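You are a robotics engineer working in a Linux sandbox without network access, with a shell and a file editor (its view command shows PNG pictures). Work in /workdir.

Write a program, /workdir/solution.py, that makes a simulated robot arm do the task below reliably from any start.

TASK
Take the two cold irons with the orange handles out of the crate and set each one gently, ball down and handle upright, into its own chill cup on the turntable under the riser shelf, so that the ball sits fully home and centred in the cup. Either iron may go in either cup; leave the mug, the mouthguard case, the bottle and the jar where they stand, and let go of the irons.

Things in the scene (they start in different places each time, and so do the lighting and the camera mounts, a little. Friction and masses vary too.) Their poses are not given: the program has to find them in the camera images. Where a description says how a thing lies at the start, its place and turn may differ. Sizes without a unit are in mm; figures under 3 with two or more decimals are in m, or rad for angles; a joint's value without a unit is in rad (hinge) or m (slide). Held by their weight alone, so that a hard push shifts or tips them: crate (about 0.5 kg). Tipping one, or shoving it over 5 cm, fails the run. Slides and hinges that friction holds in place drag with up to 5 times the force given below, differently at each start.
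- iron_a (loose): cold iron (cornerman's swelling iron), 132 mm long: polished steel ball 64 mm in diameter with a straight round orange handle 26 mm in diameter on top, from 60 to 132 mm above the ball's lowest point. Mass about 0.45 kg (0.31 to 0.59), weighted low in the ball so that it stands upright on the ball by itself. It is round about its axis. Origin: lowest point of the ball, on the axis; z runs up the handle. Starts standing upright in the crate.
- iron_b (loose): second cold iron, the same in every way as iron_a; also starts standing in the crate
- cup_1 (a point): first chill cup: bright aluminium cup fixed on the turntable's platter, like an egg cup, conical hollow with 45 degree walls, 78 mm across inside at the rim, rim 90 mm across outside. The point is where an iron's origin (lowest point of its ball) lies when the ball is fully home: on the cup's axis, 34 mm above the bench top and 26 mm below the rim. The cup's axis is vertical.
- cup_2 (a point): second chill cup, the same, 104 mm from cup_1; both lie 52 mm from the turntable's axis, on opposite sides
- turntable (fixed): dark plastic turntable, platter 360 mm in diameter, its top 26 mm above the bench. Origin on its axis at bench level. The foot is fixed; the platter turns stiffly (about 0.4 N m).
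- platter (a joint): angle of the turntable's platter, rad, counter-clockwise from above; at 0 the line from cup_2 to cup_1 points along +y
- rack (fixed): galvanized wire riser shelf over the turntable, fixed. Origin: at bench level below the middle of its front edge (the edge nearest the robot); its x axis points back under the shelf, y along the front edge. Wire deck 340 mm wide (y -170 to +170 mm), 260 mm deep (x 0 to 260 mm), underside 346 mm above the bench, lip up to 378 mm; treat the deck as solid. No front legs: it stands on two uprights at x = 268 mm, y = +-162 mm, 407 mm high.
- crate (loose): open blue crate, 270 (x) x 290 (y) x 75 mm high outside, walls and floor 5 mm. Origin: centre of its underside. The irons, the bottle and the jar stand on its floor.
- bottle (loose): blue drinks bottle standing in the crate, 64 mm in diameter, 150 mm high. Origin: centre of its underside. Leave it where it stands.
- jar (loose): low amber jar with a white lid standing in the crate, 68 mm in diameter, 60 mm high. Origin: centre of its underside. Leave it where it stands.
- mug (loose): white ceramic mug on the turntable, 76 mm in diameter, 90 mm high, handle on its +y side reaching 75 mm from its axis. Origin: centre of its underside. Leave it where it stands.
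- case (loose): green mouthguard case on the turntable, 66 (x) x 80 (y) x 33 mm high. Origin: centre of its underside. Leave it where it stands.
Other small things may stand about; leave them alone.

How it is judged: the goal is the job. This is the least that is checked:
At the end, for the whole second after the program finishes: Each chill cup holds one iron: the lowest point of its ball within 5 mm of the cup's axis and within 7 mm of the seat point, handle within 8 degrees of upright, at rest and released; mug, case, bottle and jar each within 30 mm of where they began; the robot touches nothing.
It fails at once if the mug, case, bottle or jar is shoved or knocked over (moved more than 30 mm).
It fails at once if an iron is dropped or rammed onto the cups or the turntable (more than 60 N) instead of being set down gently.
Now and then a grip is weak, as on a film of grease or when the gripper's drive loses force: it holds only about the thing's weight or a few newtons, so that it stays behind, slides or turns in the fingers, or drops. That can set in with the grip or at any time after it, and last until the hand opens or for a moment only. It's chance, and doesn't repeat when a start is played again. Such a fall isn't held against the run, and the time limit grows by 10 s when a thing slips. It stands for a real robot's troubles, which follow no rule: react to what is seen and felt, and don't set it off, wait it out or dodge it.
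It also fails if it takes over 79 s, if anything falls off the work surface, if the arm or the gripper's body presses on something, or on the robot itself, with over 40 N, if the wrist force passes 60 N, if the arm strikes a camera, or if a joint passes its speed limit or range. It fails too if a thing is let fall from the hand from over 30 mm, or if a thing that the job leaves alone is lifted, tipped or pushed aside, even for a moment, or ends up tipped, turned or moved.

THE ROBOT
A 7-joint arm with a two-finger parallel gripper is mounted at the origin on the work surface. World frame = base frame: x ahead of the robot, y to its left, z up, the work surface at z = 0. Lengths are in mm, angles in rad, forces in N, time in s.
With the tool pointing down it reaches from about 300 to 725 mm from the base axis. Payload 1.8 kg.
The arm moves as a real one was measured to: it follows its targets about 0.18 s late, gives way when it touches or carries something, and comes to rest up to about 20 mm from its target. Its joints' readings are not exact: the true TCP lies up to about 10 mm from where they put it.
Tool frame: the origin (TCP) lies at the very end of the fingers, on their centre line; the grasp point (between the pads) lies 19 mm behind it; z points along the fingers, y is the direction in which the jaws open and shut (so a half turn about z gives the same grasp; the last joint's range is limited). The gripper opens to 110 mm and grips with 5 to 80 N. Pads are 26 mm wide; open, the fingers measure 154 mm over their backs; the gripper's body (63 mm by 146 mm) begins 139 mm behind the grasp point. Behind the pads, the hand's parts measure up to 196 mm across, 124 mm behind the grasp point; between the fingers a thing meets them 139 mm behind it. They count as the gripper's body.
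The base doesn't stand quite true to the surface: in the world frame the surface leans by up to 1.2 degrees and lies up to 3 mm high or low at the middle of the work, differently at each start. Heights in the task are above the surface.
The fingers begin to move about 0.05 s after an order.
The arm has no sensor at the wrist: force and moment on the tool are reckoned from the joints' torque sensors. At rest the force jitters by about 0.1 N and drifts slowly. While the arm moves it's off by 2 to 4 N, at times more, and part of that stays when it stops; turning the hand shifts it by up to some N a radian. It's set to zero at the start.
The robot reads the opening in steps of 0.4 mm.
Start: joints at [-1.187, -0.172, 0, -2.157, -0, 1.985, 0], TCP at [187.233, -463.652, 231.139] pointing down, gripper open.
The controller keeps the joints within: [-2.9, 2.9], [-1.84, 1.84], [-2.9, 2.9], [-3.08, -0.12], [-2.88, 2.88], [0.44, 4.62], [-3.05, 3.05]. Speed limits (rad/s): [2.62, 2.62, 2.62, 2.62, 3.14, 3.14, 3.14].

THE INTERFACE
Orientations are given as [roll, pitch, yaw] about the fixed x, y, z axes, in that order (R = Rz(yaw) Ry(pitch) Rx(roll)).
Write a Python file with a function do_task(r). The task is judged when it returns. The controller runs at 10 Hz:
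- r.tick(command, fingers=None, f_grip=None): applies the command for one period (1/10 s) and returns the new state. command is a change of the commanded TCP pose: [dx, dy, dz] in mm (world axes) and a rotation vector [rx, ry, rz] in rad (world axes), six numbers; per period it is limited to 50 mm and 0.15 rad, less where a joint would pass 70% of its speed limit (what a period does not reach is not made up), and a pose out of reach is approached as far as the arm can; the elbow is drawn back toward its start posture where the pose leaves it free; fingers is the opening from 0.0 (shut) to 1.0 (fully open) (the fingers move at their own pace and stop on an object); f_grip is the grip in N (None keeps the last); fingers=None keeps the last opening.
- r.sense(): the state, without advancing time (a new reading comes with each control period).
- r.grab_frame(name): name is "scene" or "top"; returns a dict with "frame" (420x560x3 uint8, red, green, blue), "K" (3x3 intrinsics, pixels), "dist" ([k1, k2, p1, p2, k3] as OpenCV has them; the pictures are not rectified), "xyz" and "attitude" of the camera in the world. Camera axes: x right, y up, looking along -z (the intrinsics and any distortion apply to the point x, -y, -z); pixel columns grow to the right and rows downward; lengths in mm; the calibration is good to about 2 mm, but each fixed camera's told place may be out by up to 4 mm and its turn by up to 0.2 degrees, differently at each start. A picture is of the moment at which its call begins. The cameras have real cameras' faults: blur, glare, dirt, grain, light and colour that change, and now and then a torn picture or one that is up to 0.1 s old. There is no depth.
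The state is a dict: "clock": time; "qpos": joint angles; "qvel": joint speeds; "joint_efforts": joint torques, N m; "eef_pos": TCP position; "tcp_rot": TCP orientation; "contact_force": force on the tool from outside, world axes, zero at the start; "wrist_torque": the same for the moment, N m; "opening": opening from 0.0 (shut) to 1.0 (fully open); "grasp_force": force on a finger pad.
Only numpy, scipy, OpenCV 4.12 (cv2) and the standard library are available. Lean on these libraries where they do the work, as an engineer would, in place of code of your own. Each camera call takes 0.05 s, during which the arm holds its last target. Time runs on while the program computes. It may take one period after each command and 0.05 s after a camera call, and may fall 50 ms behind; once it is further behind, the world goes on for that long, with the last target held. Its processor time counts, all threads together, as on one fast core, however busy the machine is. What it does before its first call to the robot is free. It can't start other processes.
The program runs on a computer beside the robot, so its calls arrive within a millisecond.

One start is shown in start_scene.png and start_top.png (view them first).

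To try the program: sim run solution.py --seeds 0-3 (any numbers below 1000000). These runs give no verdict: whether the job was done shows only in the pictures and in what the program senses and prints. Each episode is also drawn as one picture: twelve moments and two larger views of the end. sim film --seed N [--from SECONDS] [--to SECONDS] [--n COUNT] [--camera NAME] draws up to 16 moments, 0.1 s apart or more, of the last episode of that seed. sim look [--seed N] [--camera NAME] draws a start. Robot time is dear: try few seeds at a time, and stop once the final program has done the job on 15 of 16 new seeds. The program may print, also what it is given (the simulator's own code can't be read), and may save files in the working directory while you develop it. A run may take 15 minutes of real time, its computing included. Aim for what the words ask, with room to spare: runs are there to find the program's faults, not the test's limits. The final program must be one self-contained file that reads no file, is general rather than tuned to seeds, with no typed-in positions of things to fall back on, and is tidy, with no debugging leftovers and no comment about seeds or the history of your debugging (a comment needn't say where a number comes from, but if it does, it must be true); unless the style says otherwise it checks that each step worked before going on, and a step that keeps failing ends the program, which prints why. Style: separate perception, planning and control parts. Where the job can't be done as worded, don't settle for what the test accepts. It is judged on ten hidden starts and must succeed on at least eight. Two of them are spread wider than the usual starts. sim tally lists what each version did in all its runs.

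View /workdir/start_scene.png

View /workdir/start_top.png

```bash
cd /workdir; ls -la; sim --help; sim run --help; sim look --help; sim film --help; nproc; python3 -V
```

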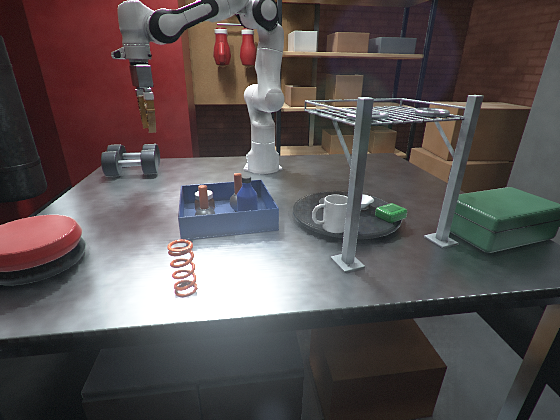

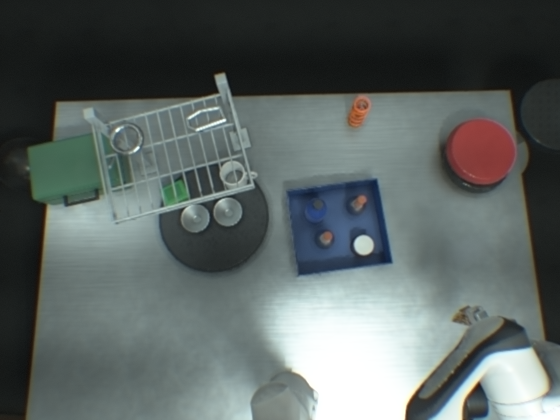

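```text
total 592
drwxr-xr-x  3 agent agent   4096 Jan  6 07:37 .
drwxr-xr-x 23 root  root    4096 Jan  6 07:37 ..
drwxr-xr-x  2 agent agent   4096 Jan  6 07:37 pics
-rw-r--r--  1 agent agent 350990 Jan  1  1970 start_scene.png
-rw-r--r--  1 agent agent 240667 Jan  1  1970 start_top.png
usage: sim [-h] {run,look,film,tally} ...

positional arguments:
  {run,look,film,tally}

options:
  -h, --help            show this help message and exit
usage: sim run [-h] [--seeds SEEDS] [--film] program

positional arguments:
  program

options:
  -h, --help     show this help message and exit
  --seeds SEEDS
  --film
usage: sim look [-h] [--seed SEED] [--camera CAMERA]

options:
  -h, --help       show this help message and exit
  --seed SEED
  --camera CAMERA
usage: sim film [-h] [--seed SEED] [--from START] [--to STOP] [--n N]
                [--camera CAMERA]

options:
  -h, --help       show this help message and exit
  --seed SEED
  --from START
  --to STOP
  --n N
  --camera CAMERA
4
Python 3.13.15
```

```bash
cd /workdir; mkdir -p dev; cat > dev/grab.py <<'E'
import numpy as np, cv2, pickle, os, time
def do_task(r):
    s=r.sense()
    out={'s':s}
    for n in ('top','scene'):
        out[n]=[r.grab_frame(n) for i in range(4)]
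    i=0
    while os.path.exists(f'/workdir/dev/g{i}.pkl'): i+=1
    pickle.dump(out,open(f'/workdir/dev/g{i}.pkl','wb'))
    print(i,s)
    for n in ('top','scene'):
        print({k:v for k,v in out[n][0].items() if k!='frame'})
E
time sim run dev/grab.py --seeds 0-1; ls dev pics; sim look --seed 3; sim tally
```

```text
seed 0: ran (1.7 s)
  peaks (forces smoothed over 0.04 s; joint_speed as a share of its limit): {'wrist_N': 0.05, 'joint_speed': 0.0}
  printed:
    1 {'clock': 0.0, 'qpos': array([-1.18700111e+00, -1.68091581e-01,  2.32473843e-06, -2.15610025e+00,
            5.15509061e-07,  1.98543057e+00,  2.27575259e-06]), 'qvel': array([-0.00165532, -0.00035199, -0.00200069,  0.00084537,  0.00109259,
            0.00232957, -0.00092628]), 'joint_efforts': array([ -0.11218002, -27.17339308,  -0.27758665,  25.37523979,
             0.74117493,   2.70137193,  -0.04761019]), 'eef_pos': array([ 187.24597231, -463.68327407,  229.64421862]), 'tcp_rot': array([-3.14159258e+00,  2.57808992e-03, -1.18700130e+00]), 'contact_force': array([0., 0., 0.]), 'wrist_torque': array([-0.00350954, -0.0022701 , -0.00527891]), 'grasp_force': 0.0, 'opening': 1.0002533936651583}
    {'K': array([[384.58,   0.  , 279.5 ],
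           [  0.  , 384.58, 209.5 ],
           [  0.  ,   0.  ,   1.  ]]), 'dist': array([-0.05,  0.06,  0.  ,  0.  ,  0.  ]), 'xyz': array([ 321.40713242,  -18.82778493, 1239.84584554]), 'attitude': array([ 0.1840963 ,  0.01007344, -1.55848339])}
    {'K': array([[320.4075 ,   0.     , 281.24125],
           [  0.     , 320.45125, 205.6675 ],
           [  0.     ,   0.     ,   1.     ]]), 'dist': array([-0.03299,  0.0374 ,  0.00034, -0.00014, -0.01302]), 'xyz': array([1485.56923593, -156.44043846,  484.88032873]), 'attitude': array([ 1.14347558, -0.0172902 ,  1.42438694])}
seed 1: ran (1.7 s)
  peaks (forces smoothed over 0.04 s; joint_speed as a share of its limit): {'wrist_N': 0.07, 'joint_speed': 0.0}
  printed:
    0 {'clock': 0.0, 'qpos': array([-1.18699993e+00, -1.68101533e-01, -3.44334462e-05, -2.15610346e+00,
            2.88333863e-06,  1.98543048e+00, -7.55409724e-07]), 'qvel': array([-1.38074543e-03, -7.67720637e-05,  1.25601542e-03,  1.33801021e-03,
            8.09113761e-04,  1.35399783e-03,  5.77067165e-04]), 'joint_efforts': array([  0.42703747, -27.31207555,   0.35644182,  25.35206994,
             0.7836029 ,   2.6885347 ,  -0.04861787]), 'eef_pos': array([ 187.23078402, -463.68899233,  229.64766974]), 'tcp_rot': array([-3.14158425e+00,  2.57145343e-03, -1.18703427e+00]), 'contact_force': array([0., 0., 0.]), 'wrist_torque': array([ 0.00520928, -0.01191858,  0.00352623]), 'grasp_force': 0.0, 'opening': 1.0002533936651583}
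    {'K': array([[384.58,   0.  , 279.5 ],
           [  0.  , 384.58, 209.5 ],
           [  0.  ,   0.  ,   1.  ]]), 'dist': array([-0.05,  0.06,  0.  ,  0.  ,  0.  ]), 'xyz': array([ 343.0488322 ,   16.23344229, 1224.06750656]), 'attitude': array([ 0.17266935, -0.02802718, -1.55629795])}
    {'K': array([[320.4075 ,   0.     , 281.24125],
           [  0.     , 320.45125, 205.6675 ],
           [  0.     ,   0.     ,   1.     ]]), 'dist': array([-0.03299,  0.0374 ,  0.00034, -0.00014, -0.01302]), 'xyz': array([1476.61843313, -130.34079536,  471.2516125 ]), 'attitude': array([1.13036229, 0.0222006 , 1.43007138])}
2 run
dev:
g0.pkl
g1.pkl
grab.py

pics:
picture: /workdir/pics/look_1.png
version 1, dev/grab.py: 2 runs, on seeds 0-1; peak wrist force 0 N, highest fall 0 mm, largest shift of a thing to be left alone 0 mm
The program as it stands hasn't run.

real	0m6.438s
user	0m0.031s
sys	0m0.004s
```

```bash
cd /workdir; cat > dev/grab.py <<'E'
import numpy as np, cv2, pickle, os, time
def do_task(r):
    s=r.sense()
    out={'s':s}
    for n in ('top','scene'):
        out[n]=[r.grab_frame(n) for i in range(5)]
    tag='%d_%d'%tuple(abs(out['top'][0]['xyz'][:2]*10))
    pickle.dump(out,open(f'/workdir/dev/g_{tag}.pkl','wb'))
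    print('TAG',tag)
E
rm dev/g?.pkl; sim run dev/grab.py --seeds 0-23 > dev/log; python3 - <<'E'
import re,os,pickle,cv2,numpy as np
t=open('/workdir/dev/log').read()
for s,tag in re.findall(r'seed (\d+):.*?TAG (\S+)',t,re.S):
    os.rename(f'/workdir/dev/g_{tag}.pkl',f'/workdir/dev/s{s}.pkl')
for cam in ('top','scene'):
  for k in range(2):
    ims=[pickle.load(open(f'/workdir/dev/s{s}.pkl','rb'))[cam][0]['frame'][...,::-1] for s in range(12*k,12*k+12)]
    cv2.imwrite(f'/workdir/dev/m_{cam}{k}.png',np.vstack([np.hstack(ims[i*3:i*3+3]) for i in range(4)]))
E
```

View /workdir/dev/m_top0.png

View /workdir/dev/m_scene0.png

View /workdir/dev/m_top1.png

View /workdir/dev/m_scene1.png

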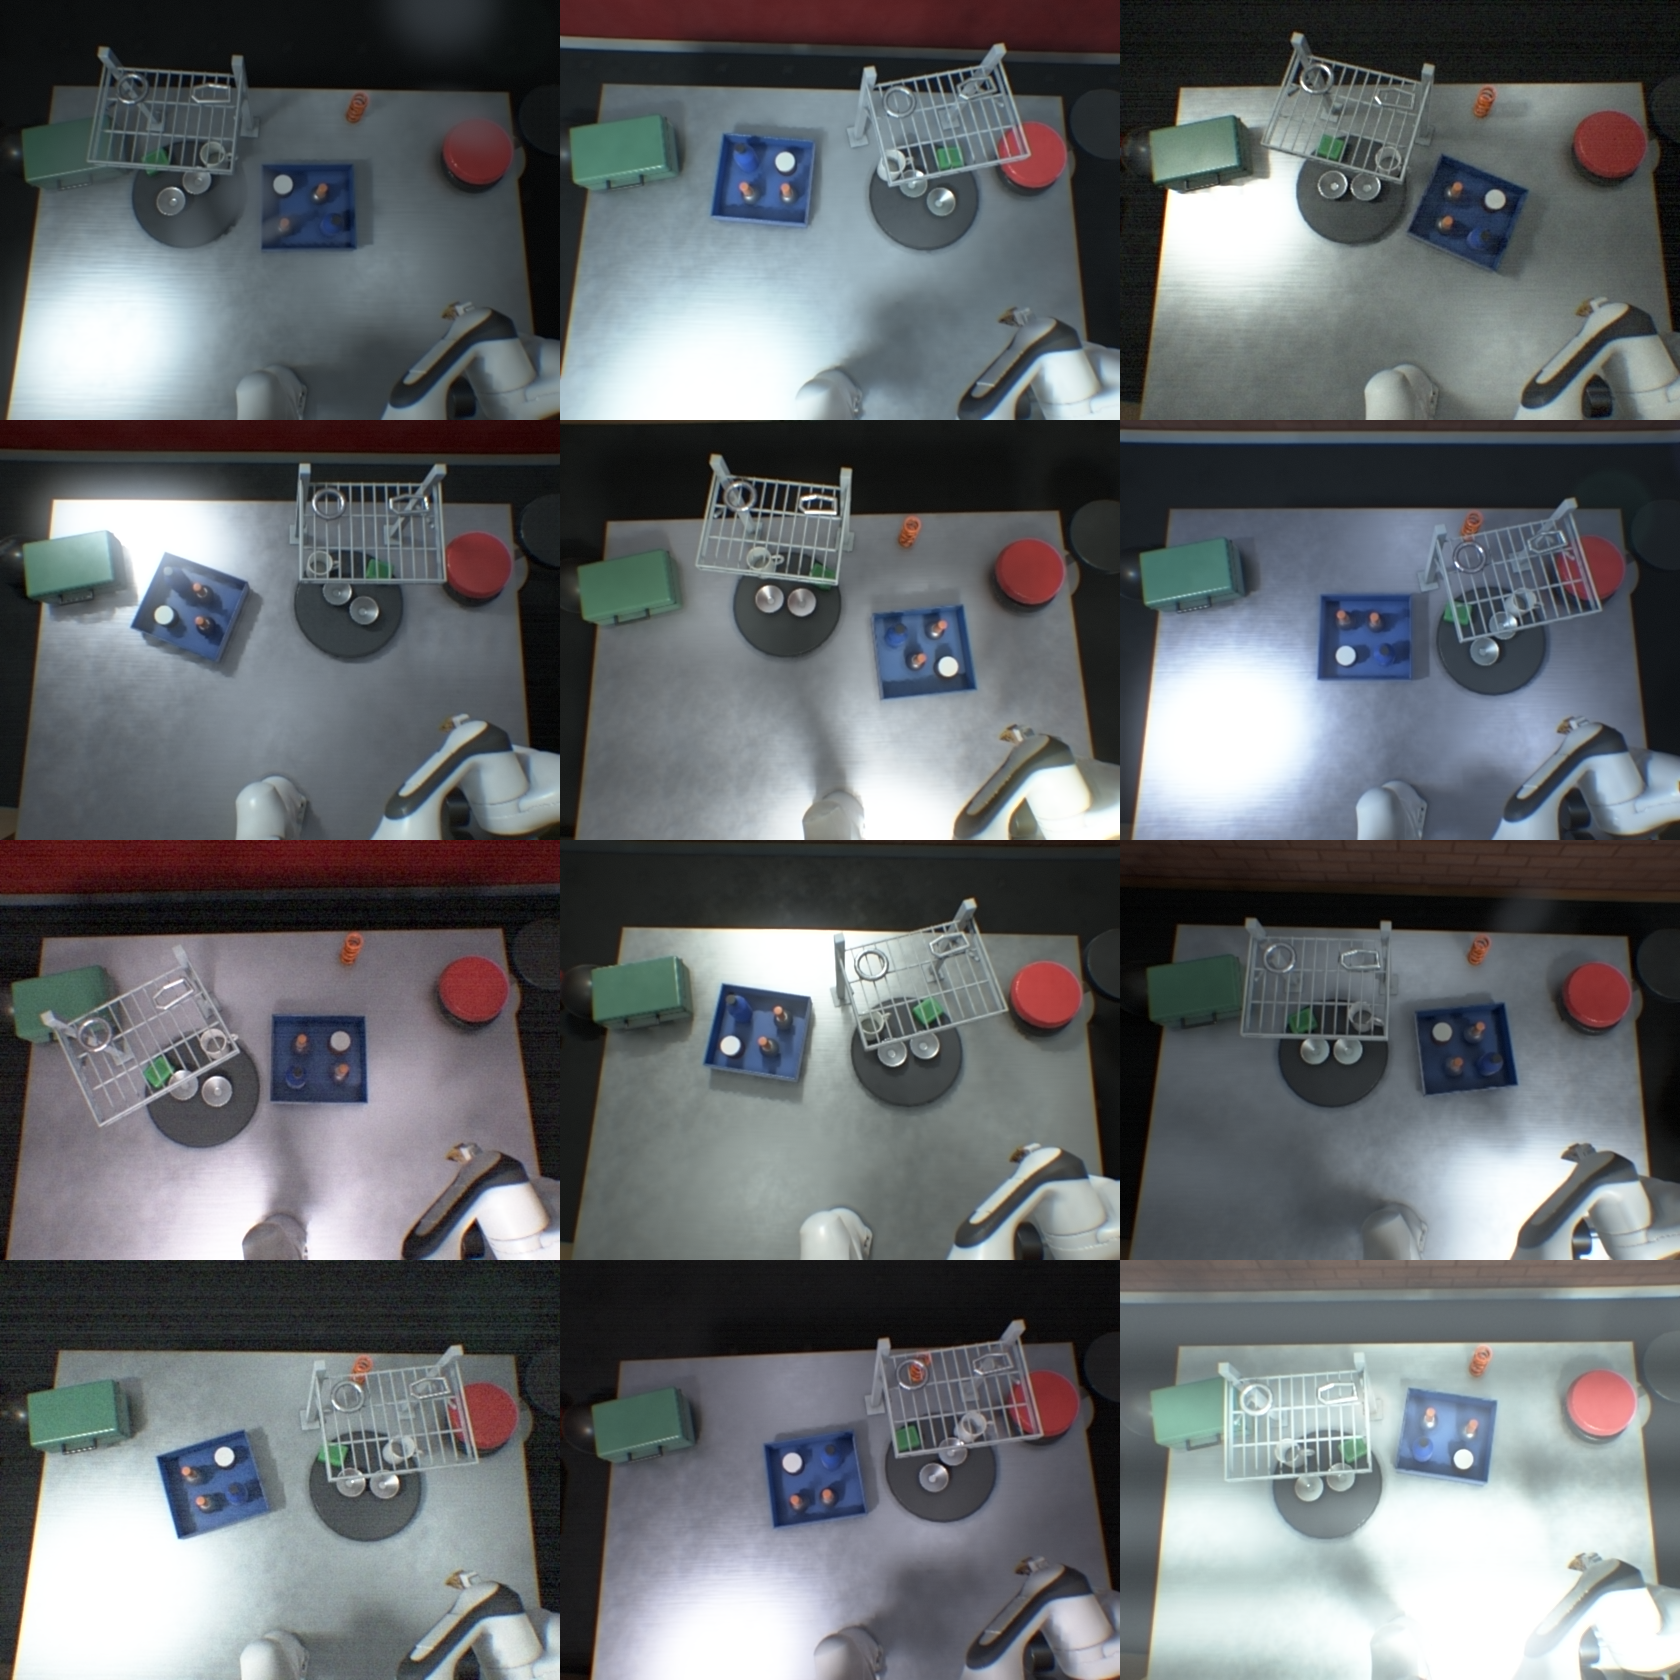

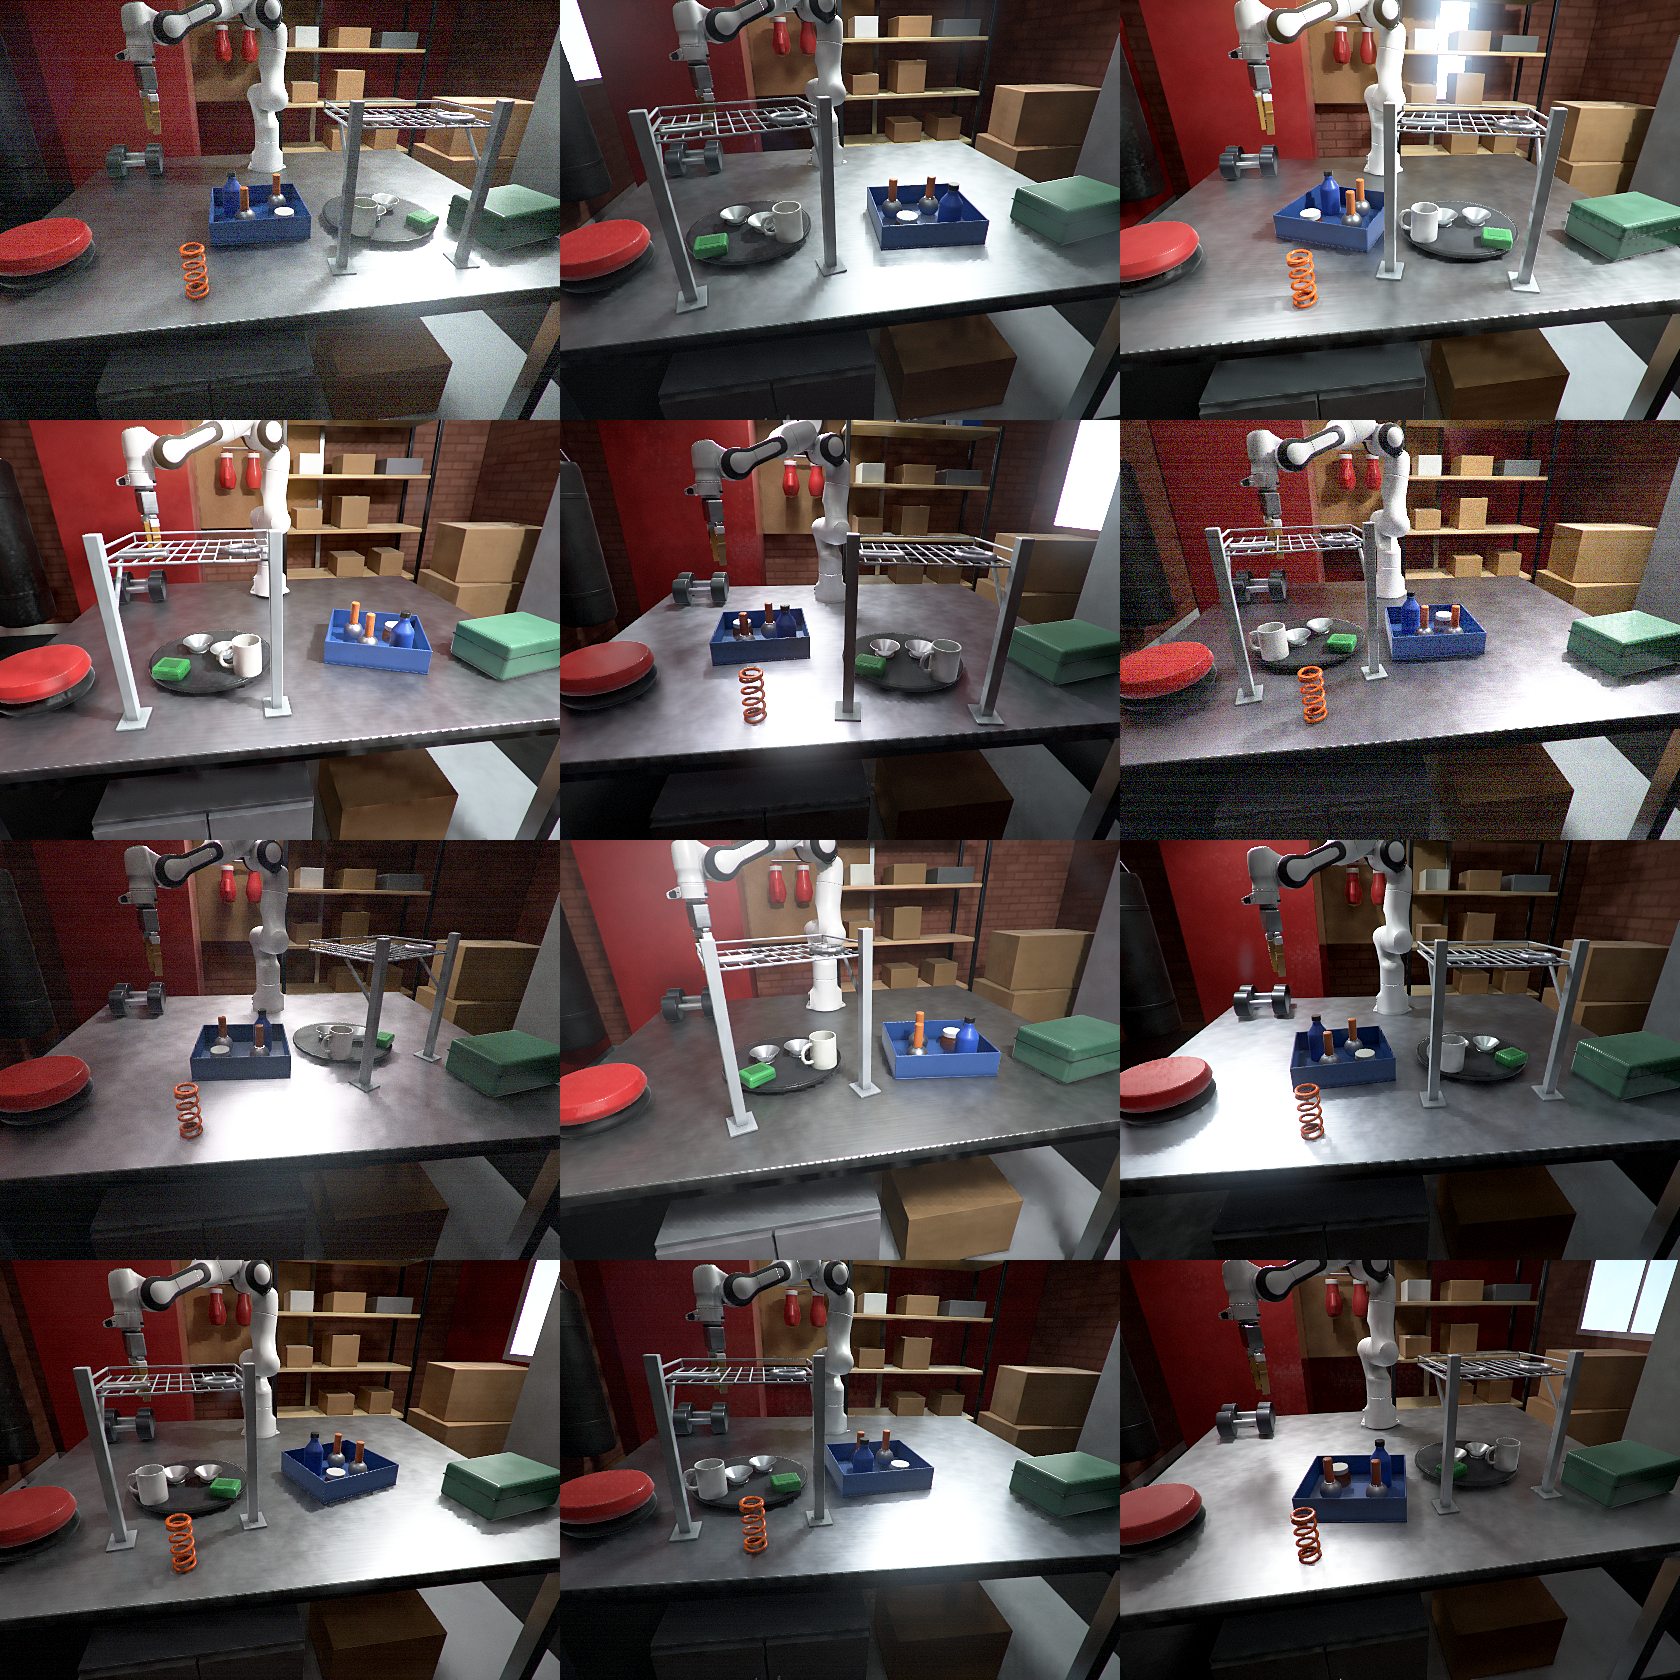

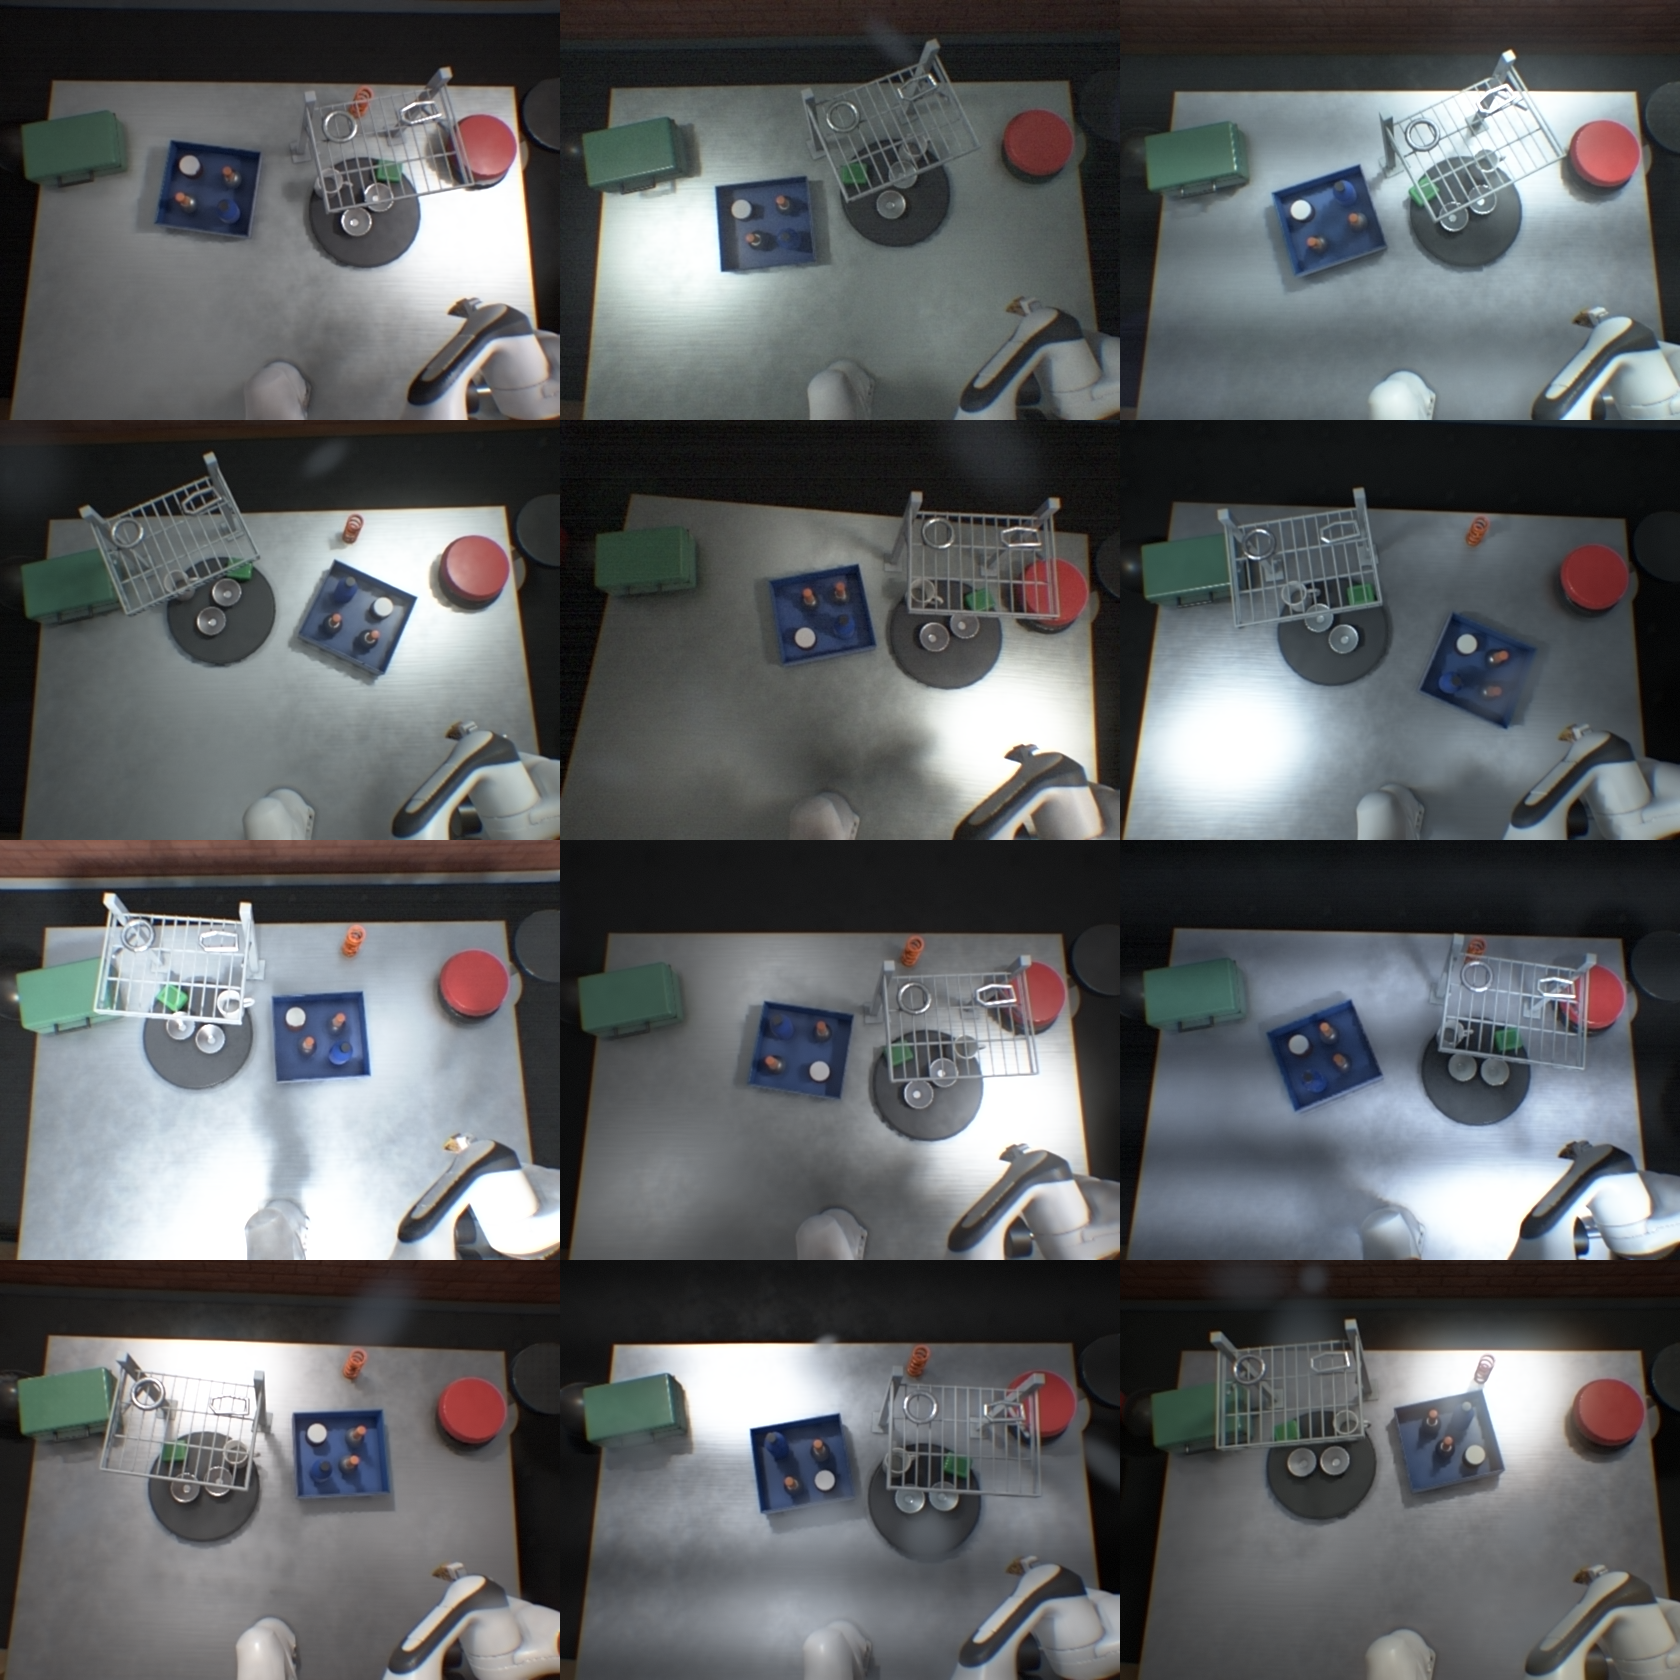

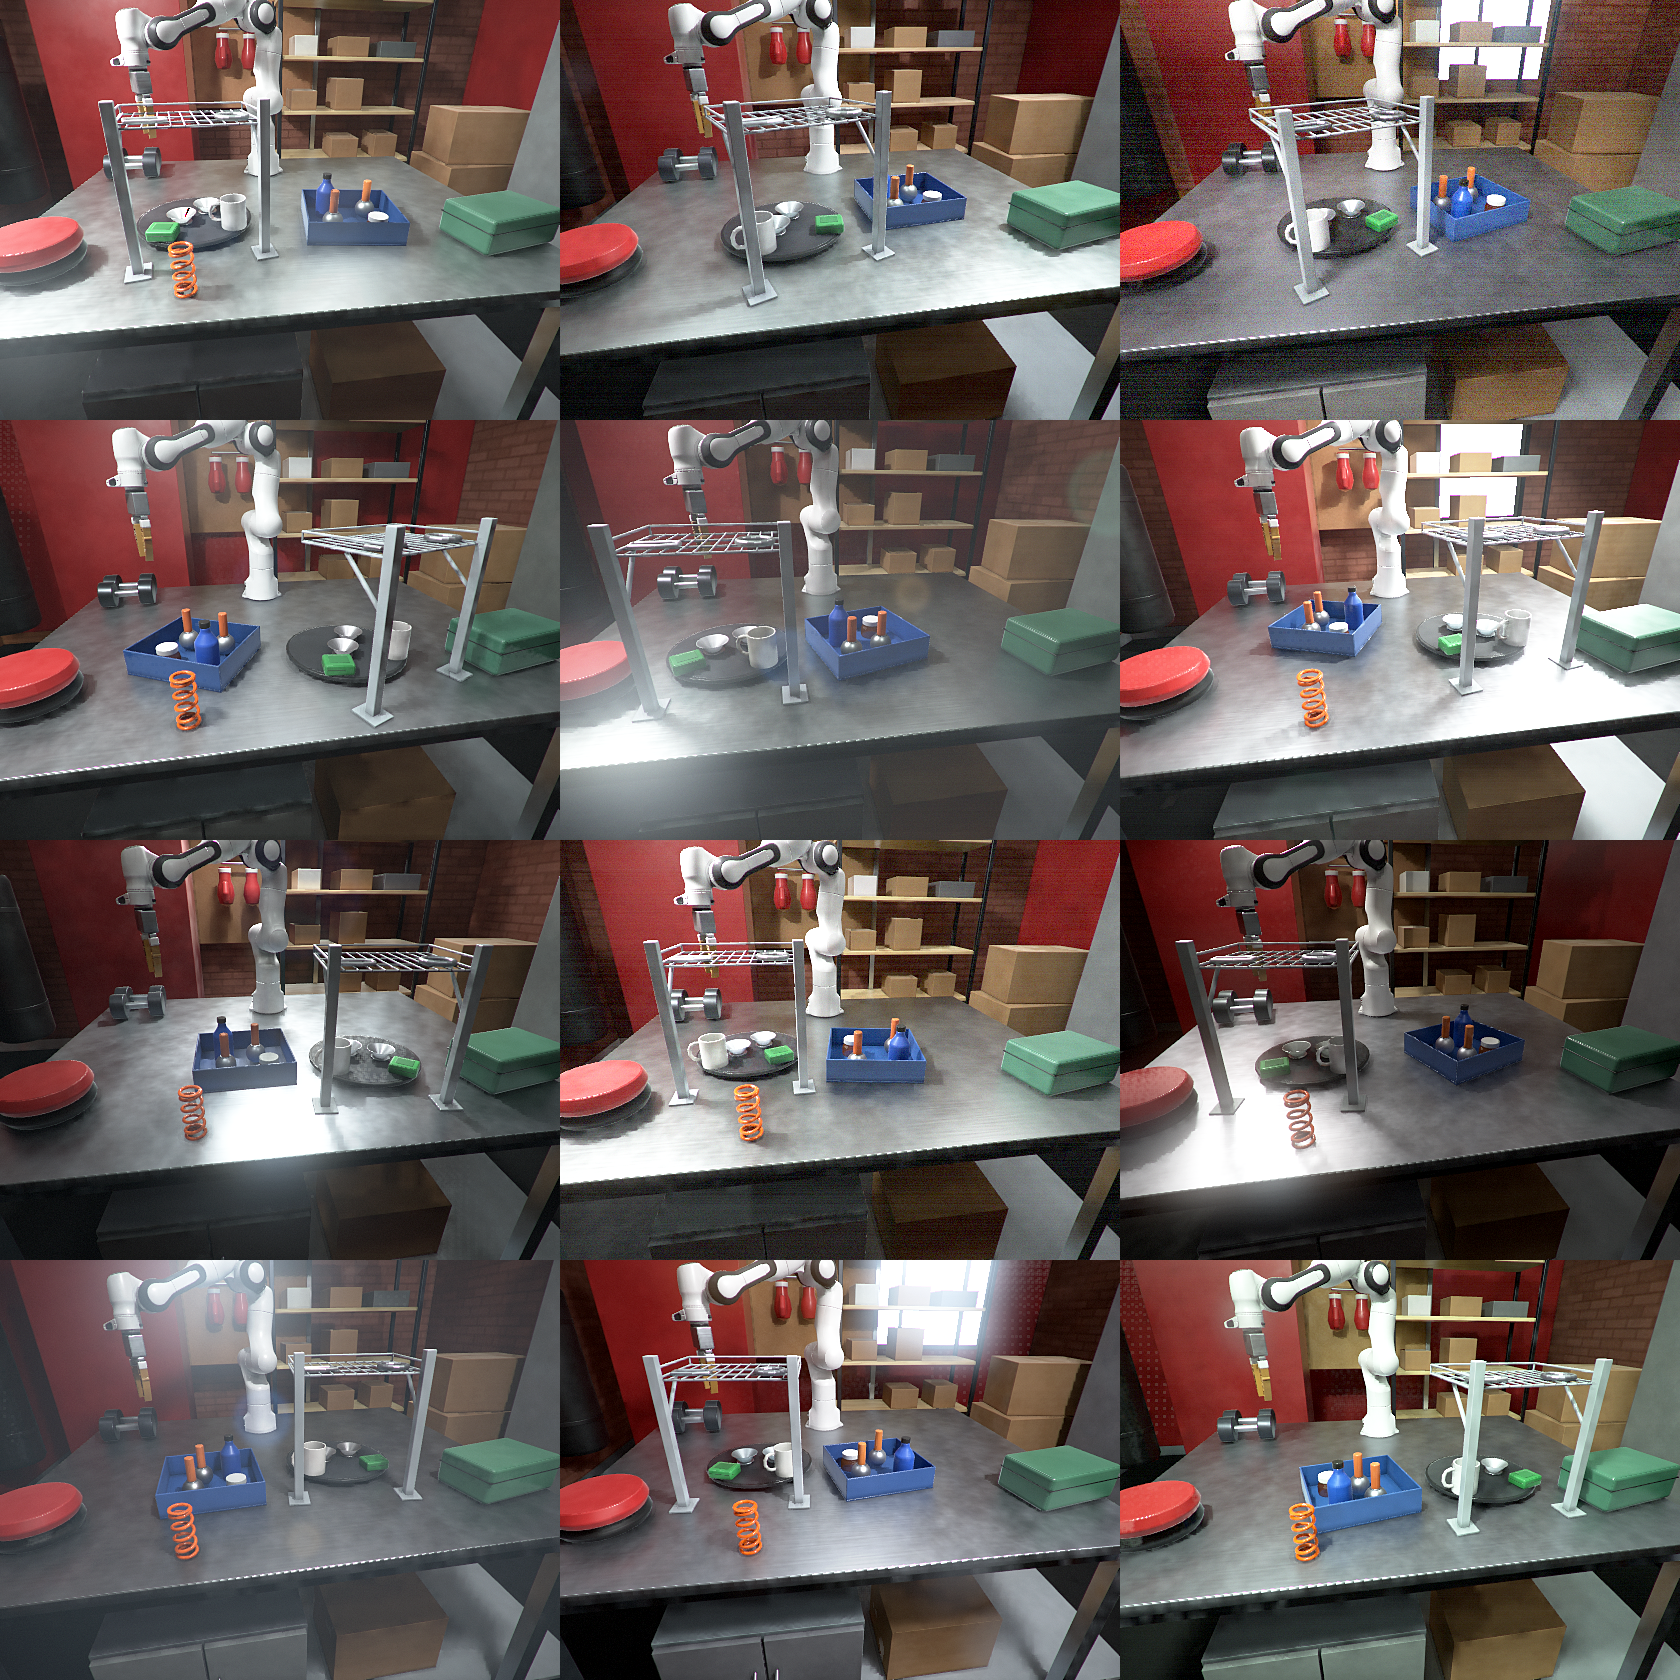

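```bash
cd /workdir; cat > dev/lib.py <<'E'
import numpy as np, cv2, pickle
from scipy.spatial.transform import Rotation as Rot
def load(s): return pickle.load(open(f'/workdir/dev/s{s}.pkl','rb'))
def proj(f,P):
    P=np.asarray(P,float);R=Rot.from_euler('xyz',f['attitude']).as_matrix()
    c=(P-f['xyz'])@R*[1,-1,-1]
    x=c[...,0]/c[...,2];y=c[...,1]/c[...,2];k1,k2,p1,p2,k3=f['dist'];r=x*x+y*y
    g=1+r*(k1+r*(k2+r*k3));K=f['K']
    return np.stack([K[0,0]*(x*g+2*p1*x*y+p2*(r+2*x*x))+K[0,2],K[1,1]*(y*g+p1*(r+2*y*y)+2*p2*x*y)+K[1,2]],-1)
def rect(f,img,z,x0,x1,y0,y1,st):
    X,Y=np.meshgrid(np.arange(x1,x0,-st),np.arange(y1,y0,-st),indexing='ij')
    uv=proj(f,np.stack([X,Y,X*0+z],-1)).astype(np.float32)
    return cv2.remap(img,uv[...,0],uv[...,1],cv2.INTER_CUBIC)
DH=[(0,333,0),(0,0,-90),(0,316,90),(82.5,0,90),(-82.5,384,-90),(0,0,90),(88,0,90)]
def fk(q):
    T=np.eye(4);o=[]
    for (a,d,al),t in zip(DH,q):
        al=np.radians(al);ca,sa,c,s=np.cos(al),np.sin(al),np.cos(t),np.sin(t)
        T=T@np.array([[c,-s,0,a],[s*ca,c*ca,-sa,-d*sa],[s*sa,c*sa,ca,d*ca],[0,0,0,1]]);o.append(T)
    return o
E
cd dev; python3 - <<'E'
from lib import *
d=load(0);s=d['s'];T=fk(s['qpos'])[-1]
print(np.round(T[:3,:3].T@(s['eef_pos']-T[:3,3]),2), np.round(T[:3,:3].T@Rot.from_euler('xyz',s['tcp_rot']).as_matrix(),3))
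ims=[]
for s in (0,5,13,16):
    d=load(s);img=np.median([f['frame'] for f in d['top']],0).astype(np.uint8)[...,::-1]
    ims.append(np.hstack([rect(d['top'][0],img,z,350,950,-500,500,1.1) for z in (60,355)]))
cv2.imwrite('a.png',np.vstack(ims))
d=load(15);img=np.median([f['frame'] for f in d['scene']],0).astype(np.uint8)[...,::-1]
cv2.imwrite('b.png',cv2.resize(img[0:320,80:520],None,fx=4,fy=4,interpolation=cv2.INTER_CUBIC))
E
```

View /workdir/dev/a.png

View /workdir/dev/b.png

```text
[  0.   -0.  348.3] [[ 1. -0.  0.]
 [ 0.  1. -0.]
 [ 0.  0.  1.]]
```

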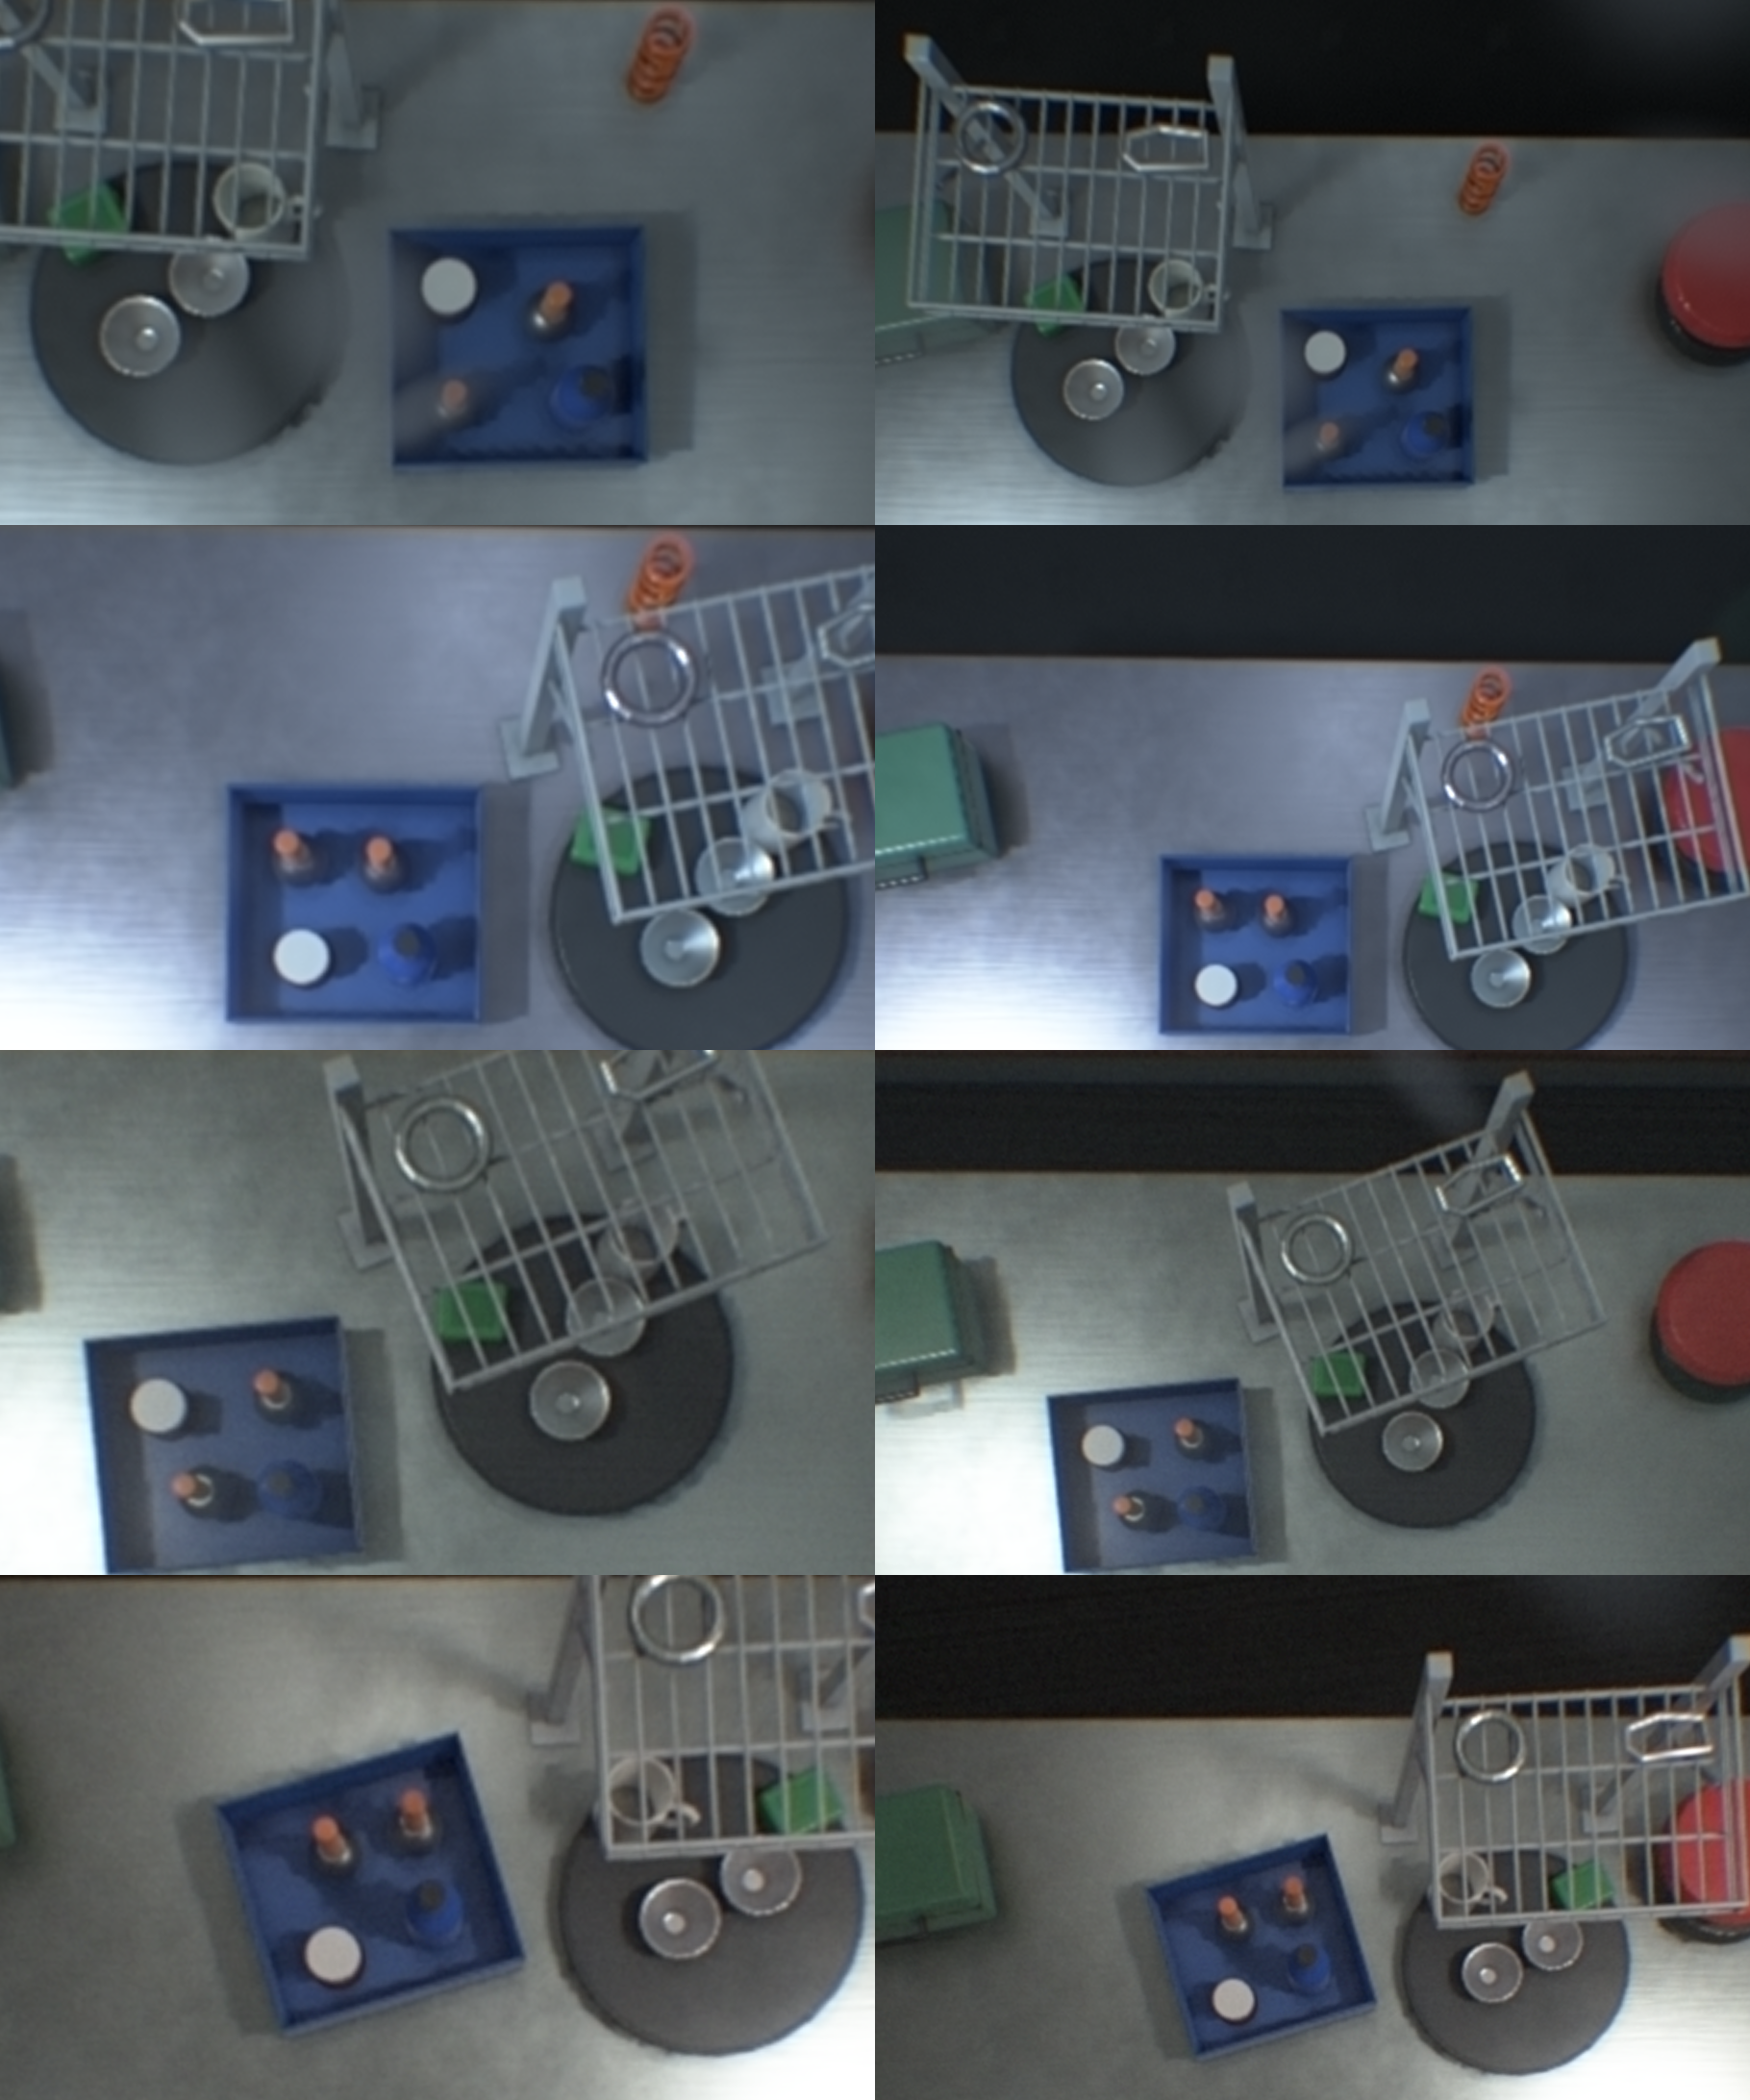

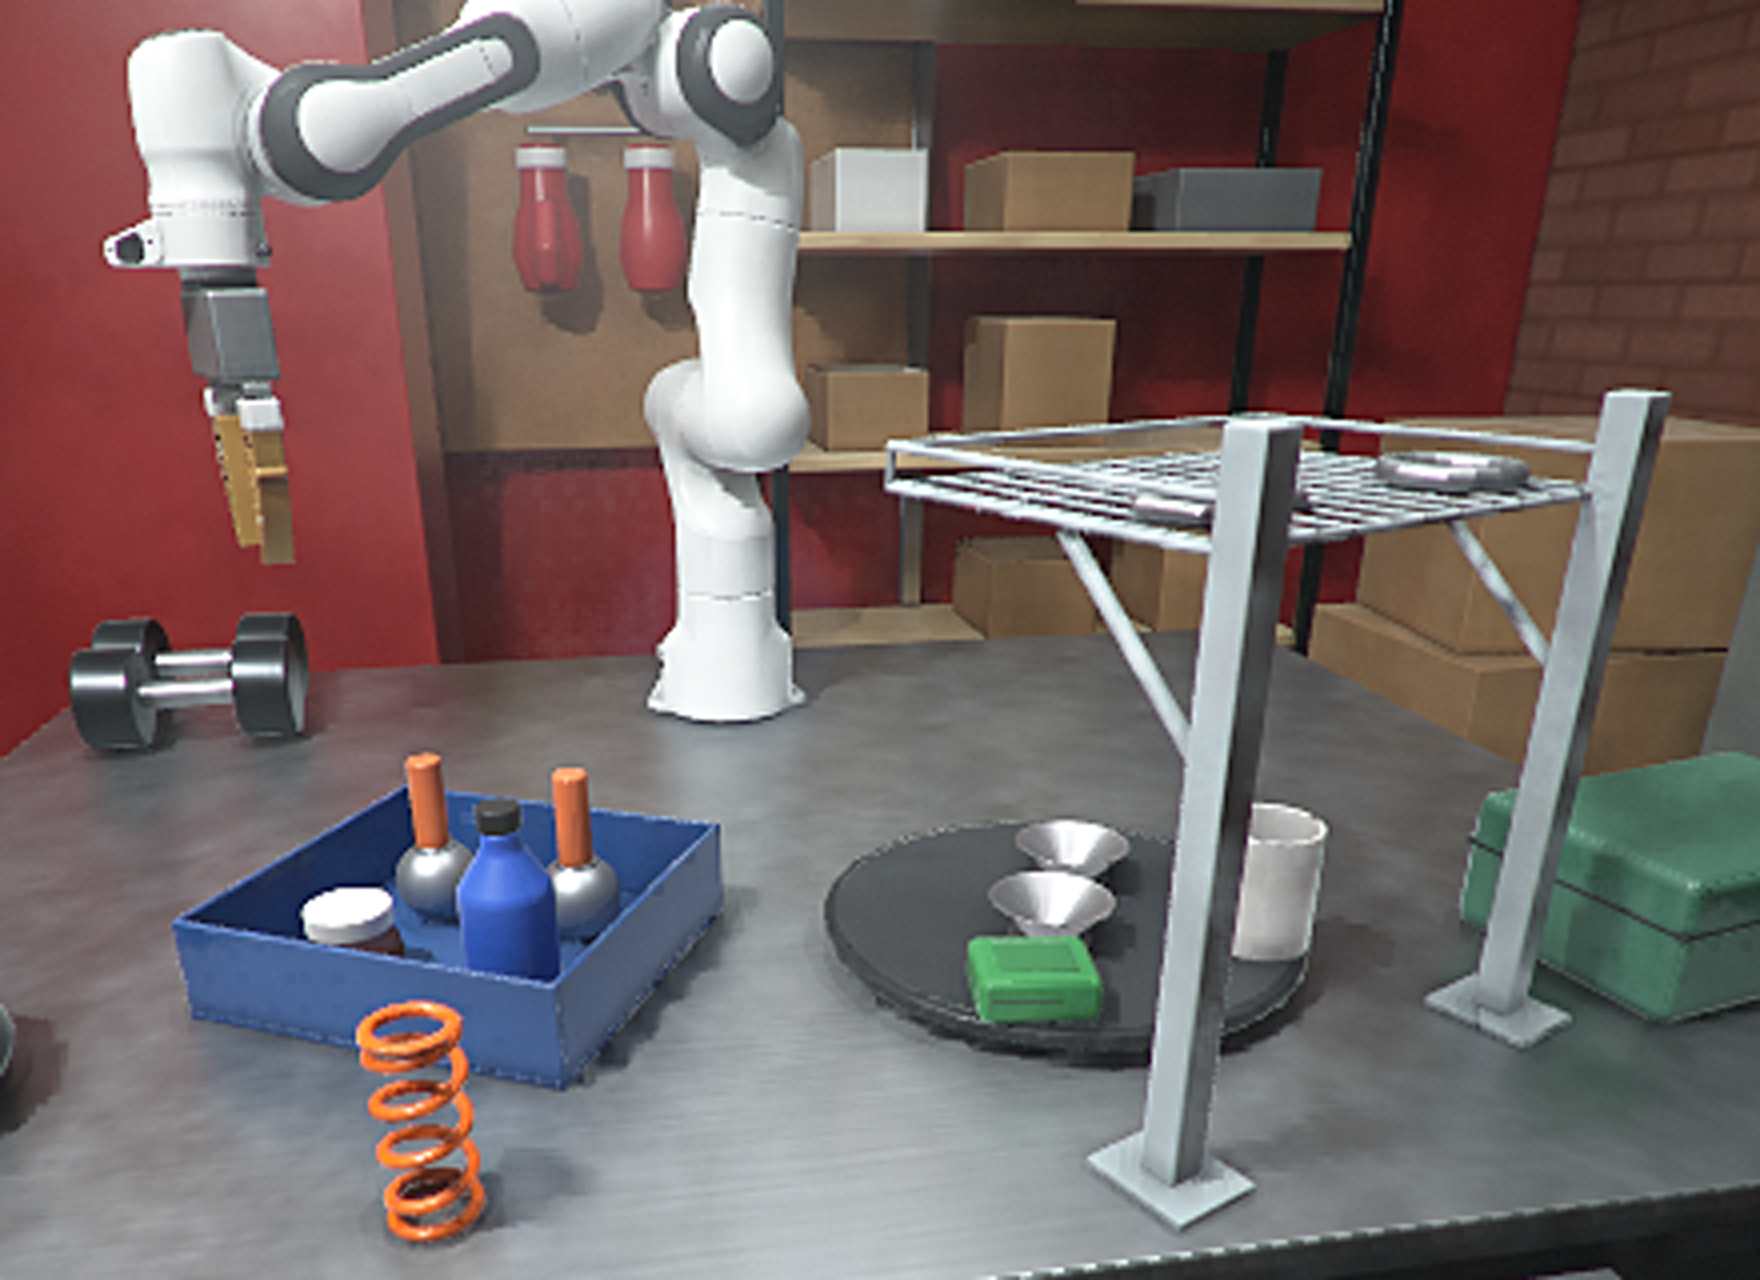

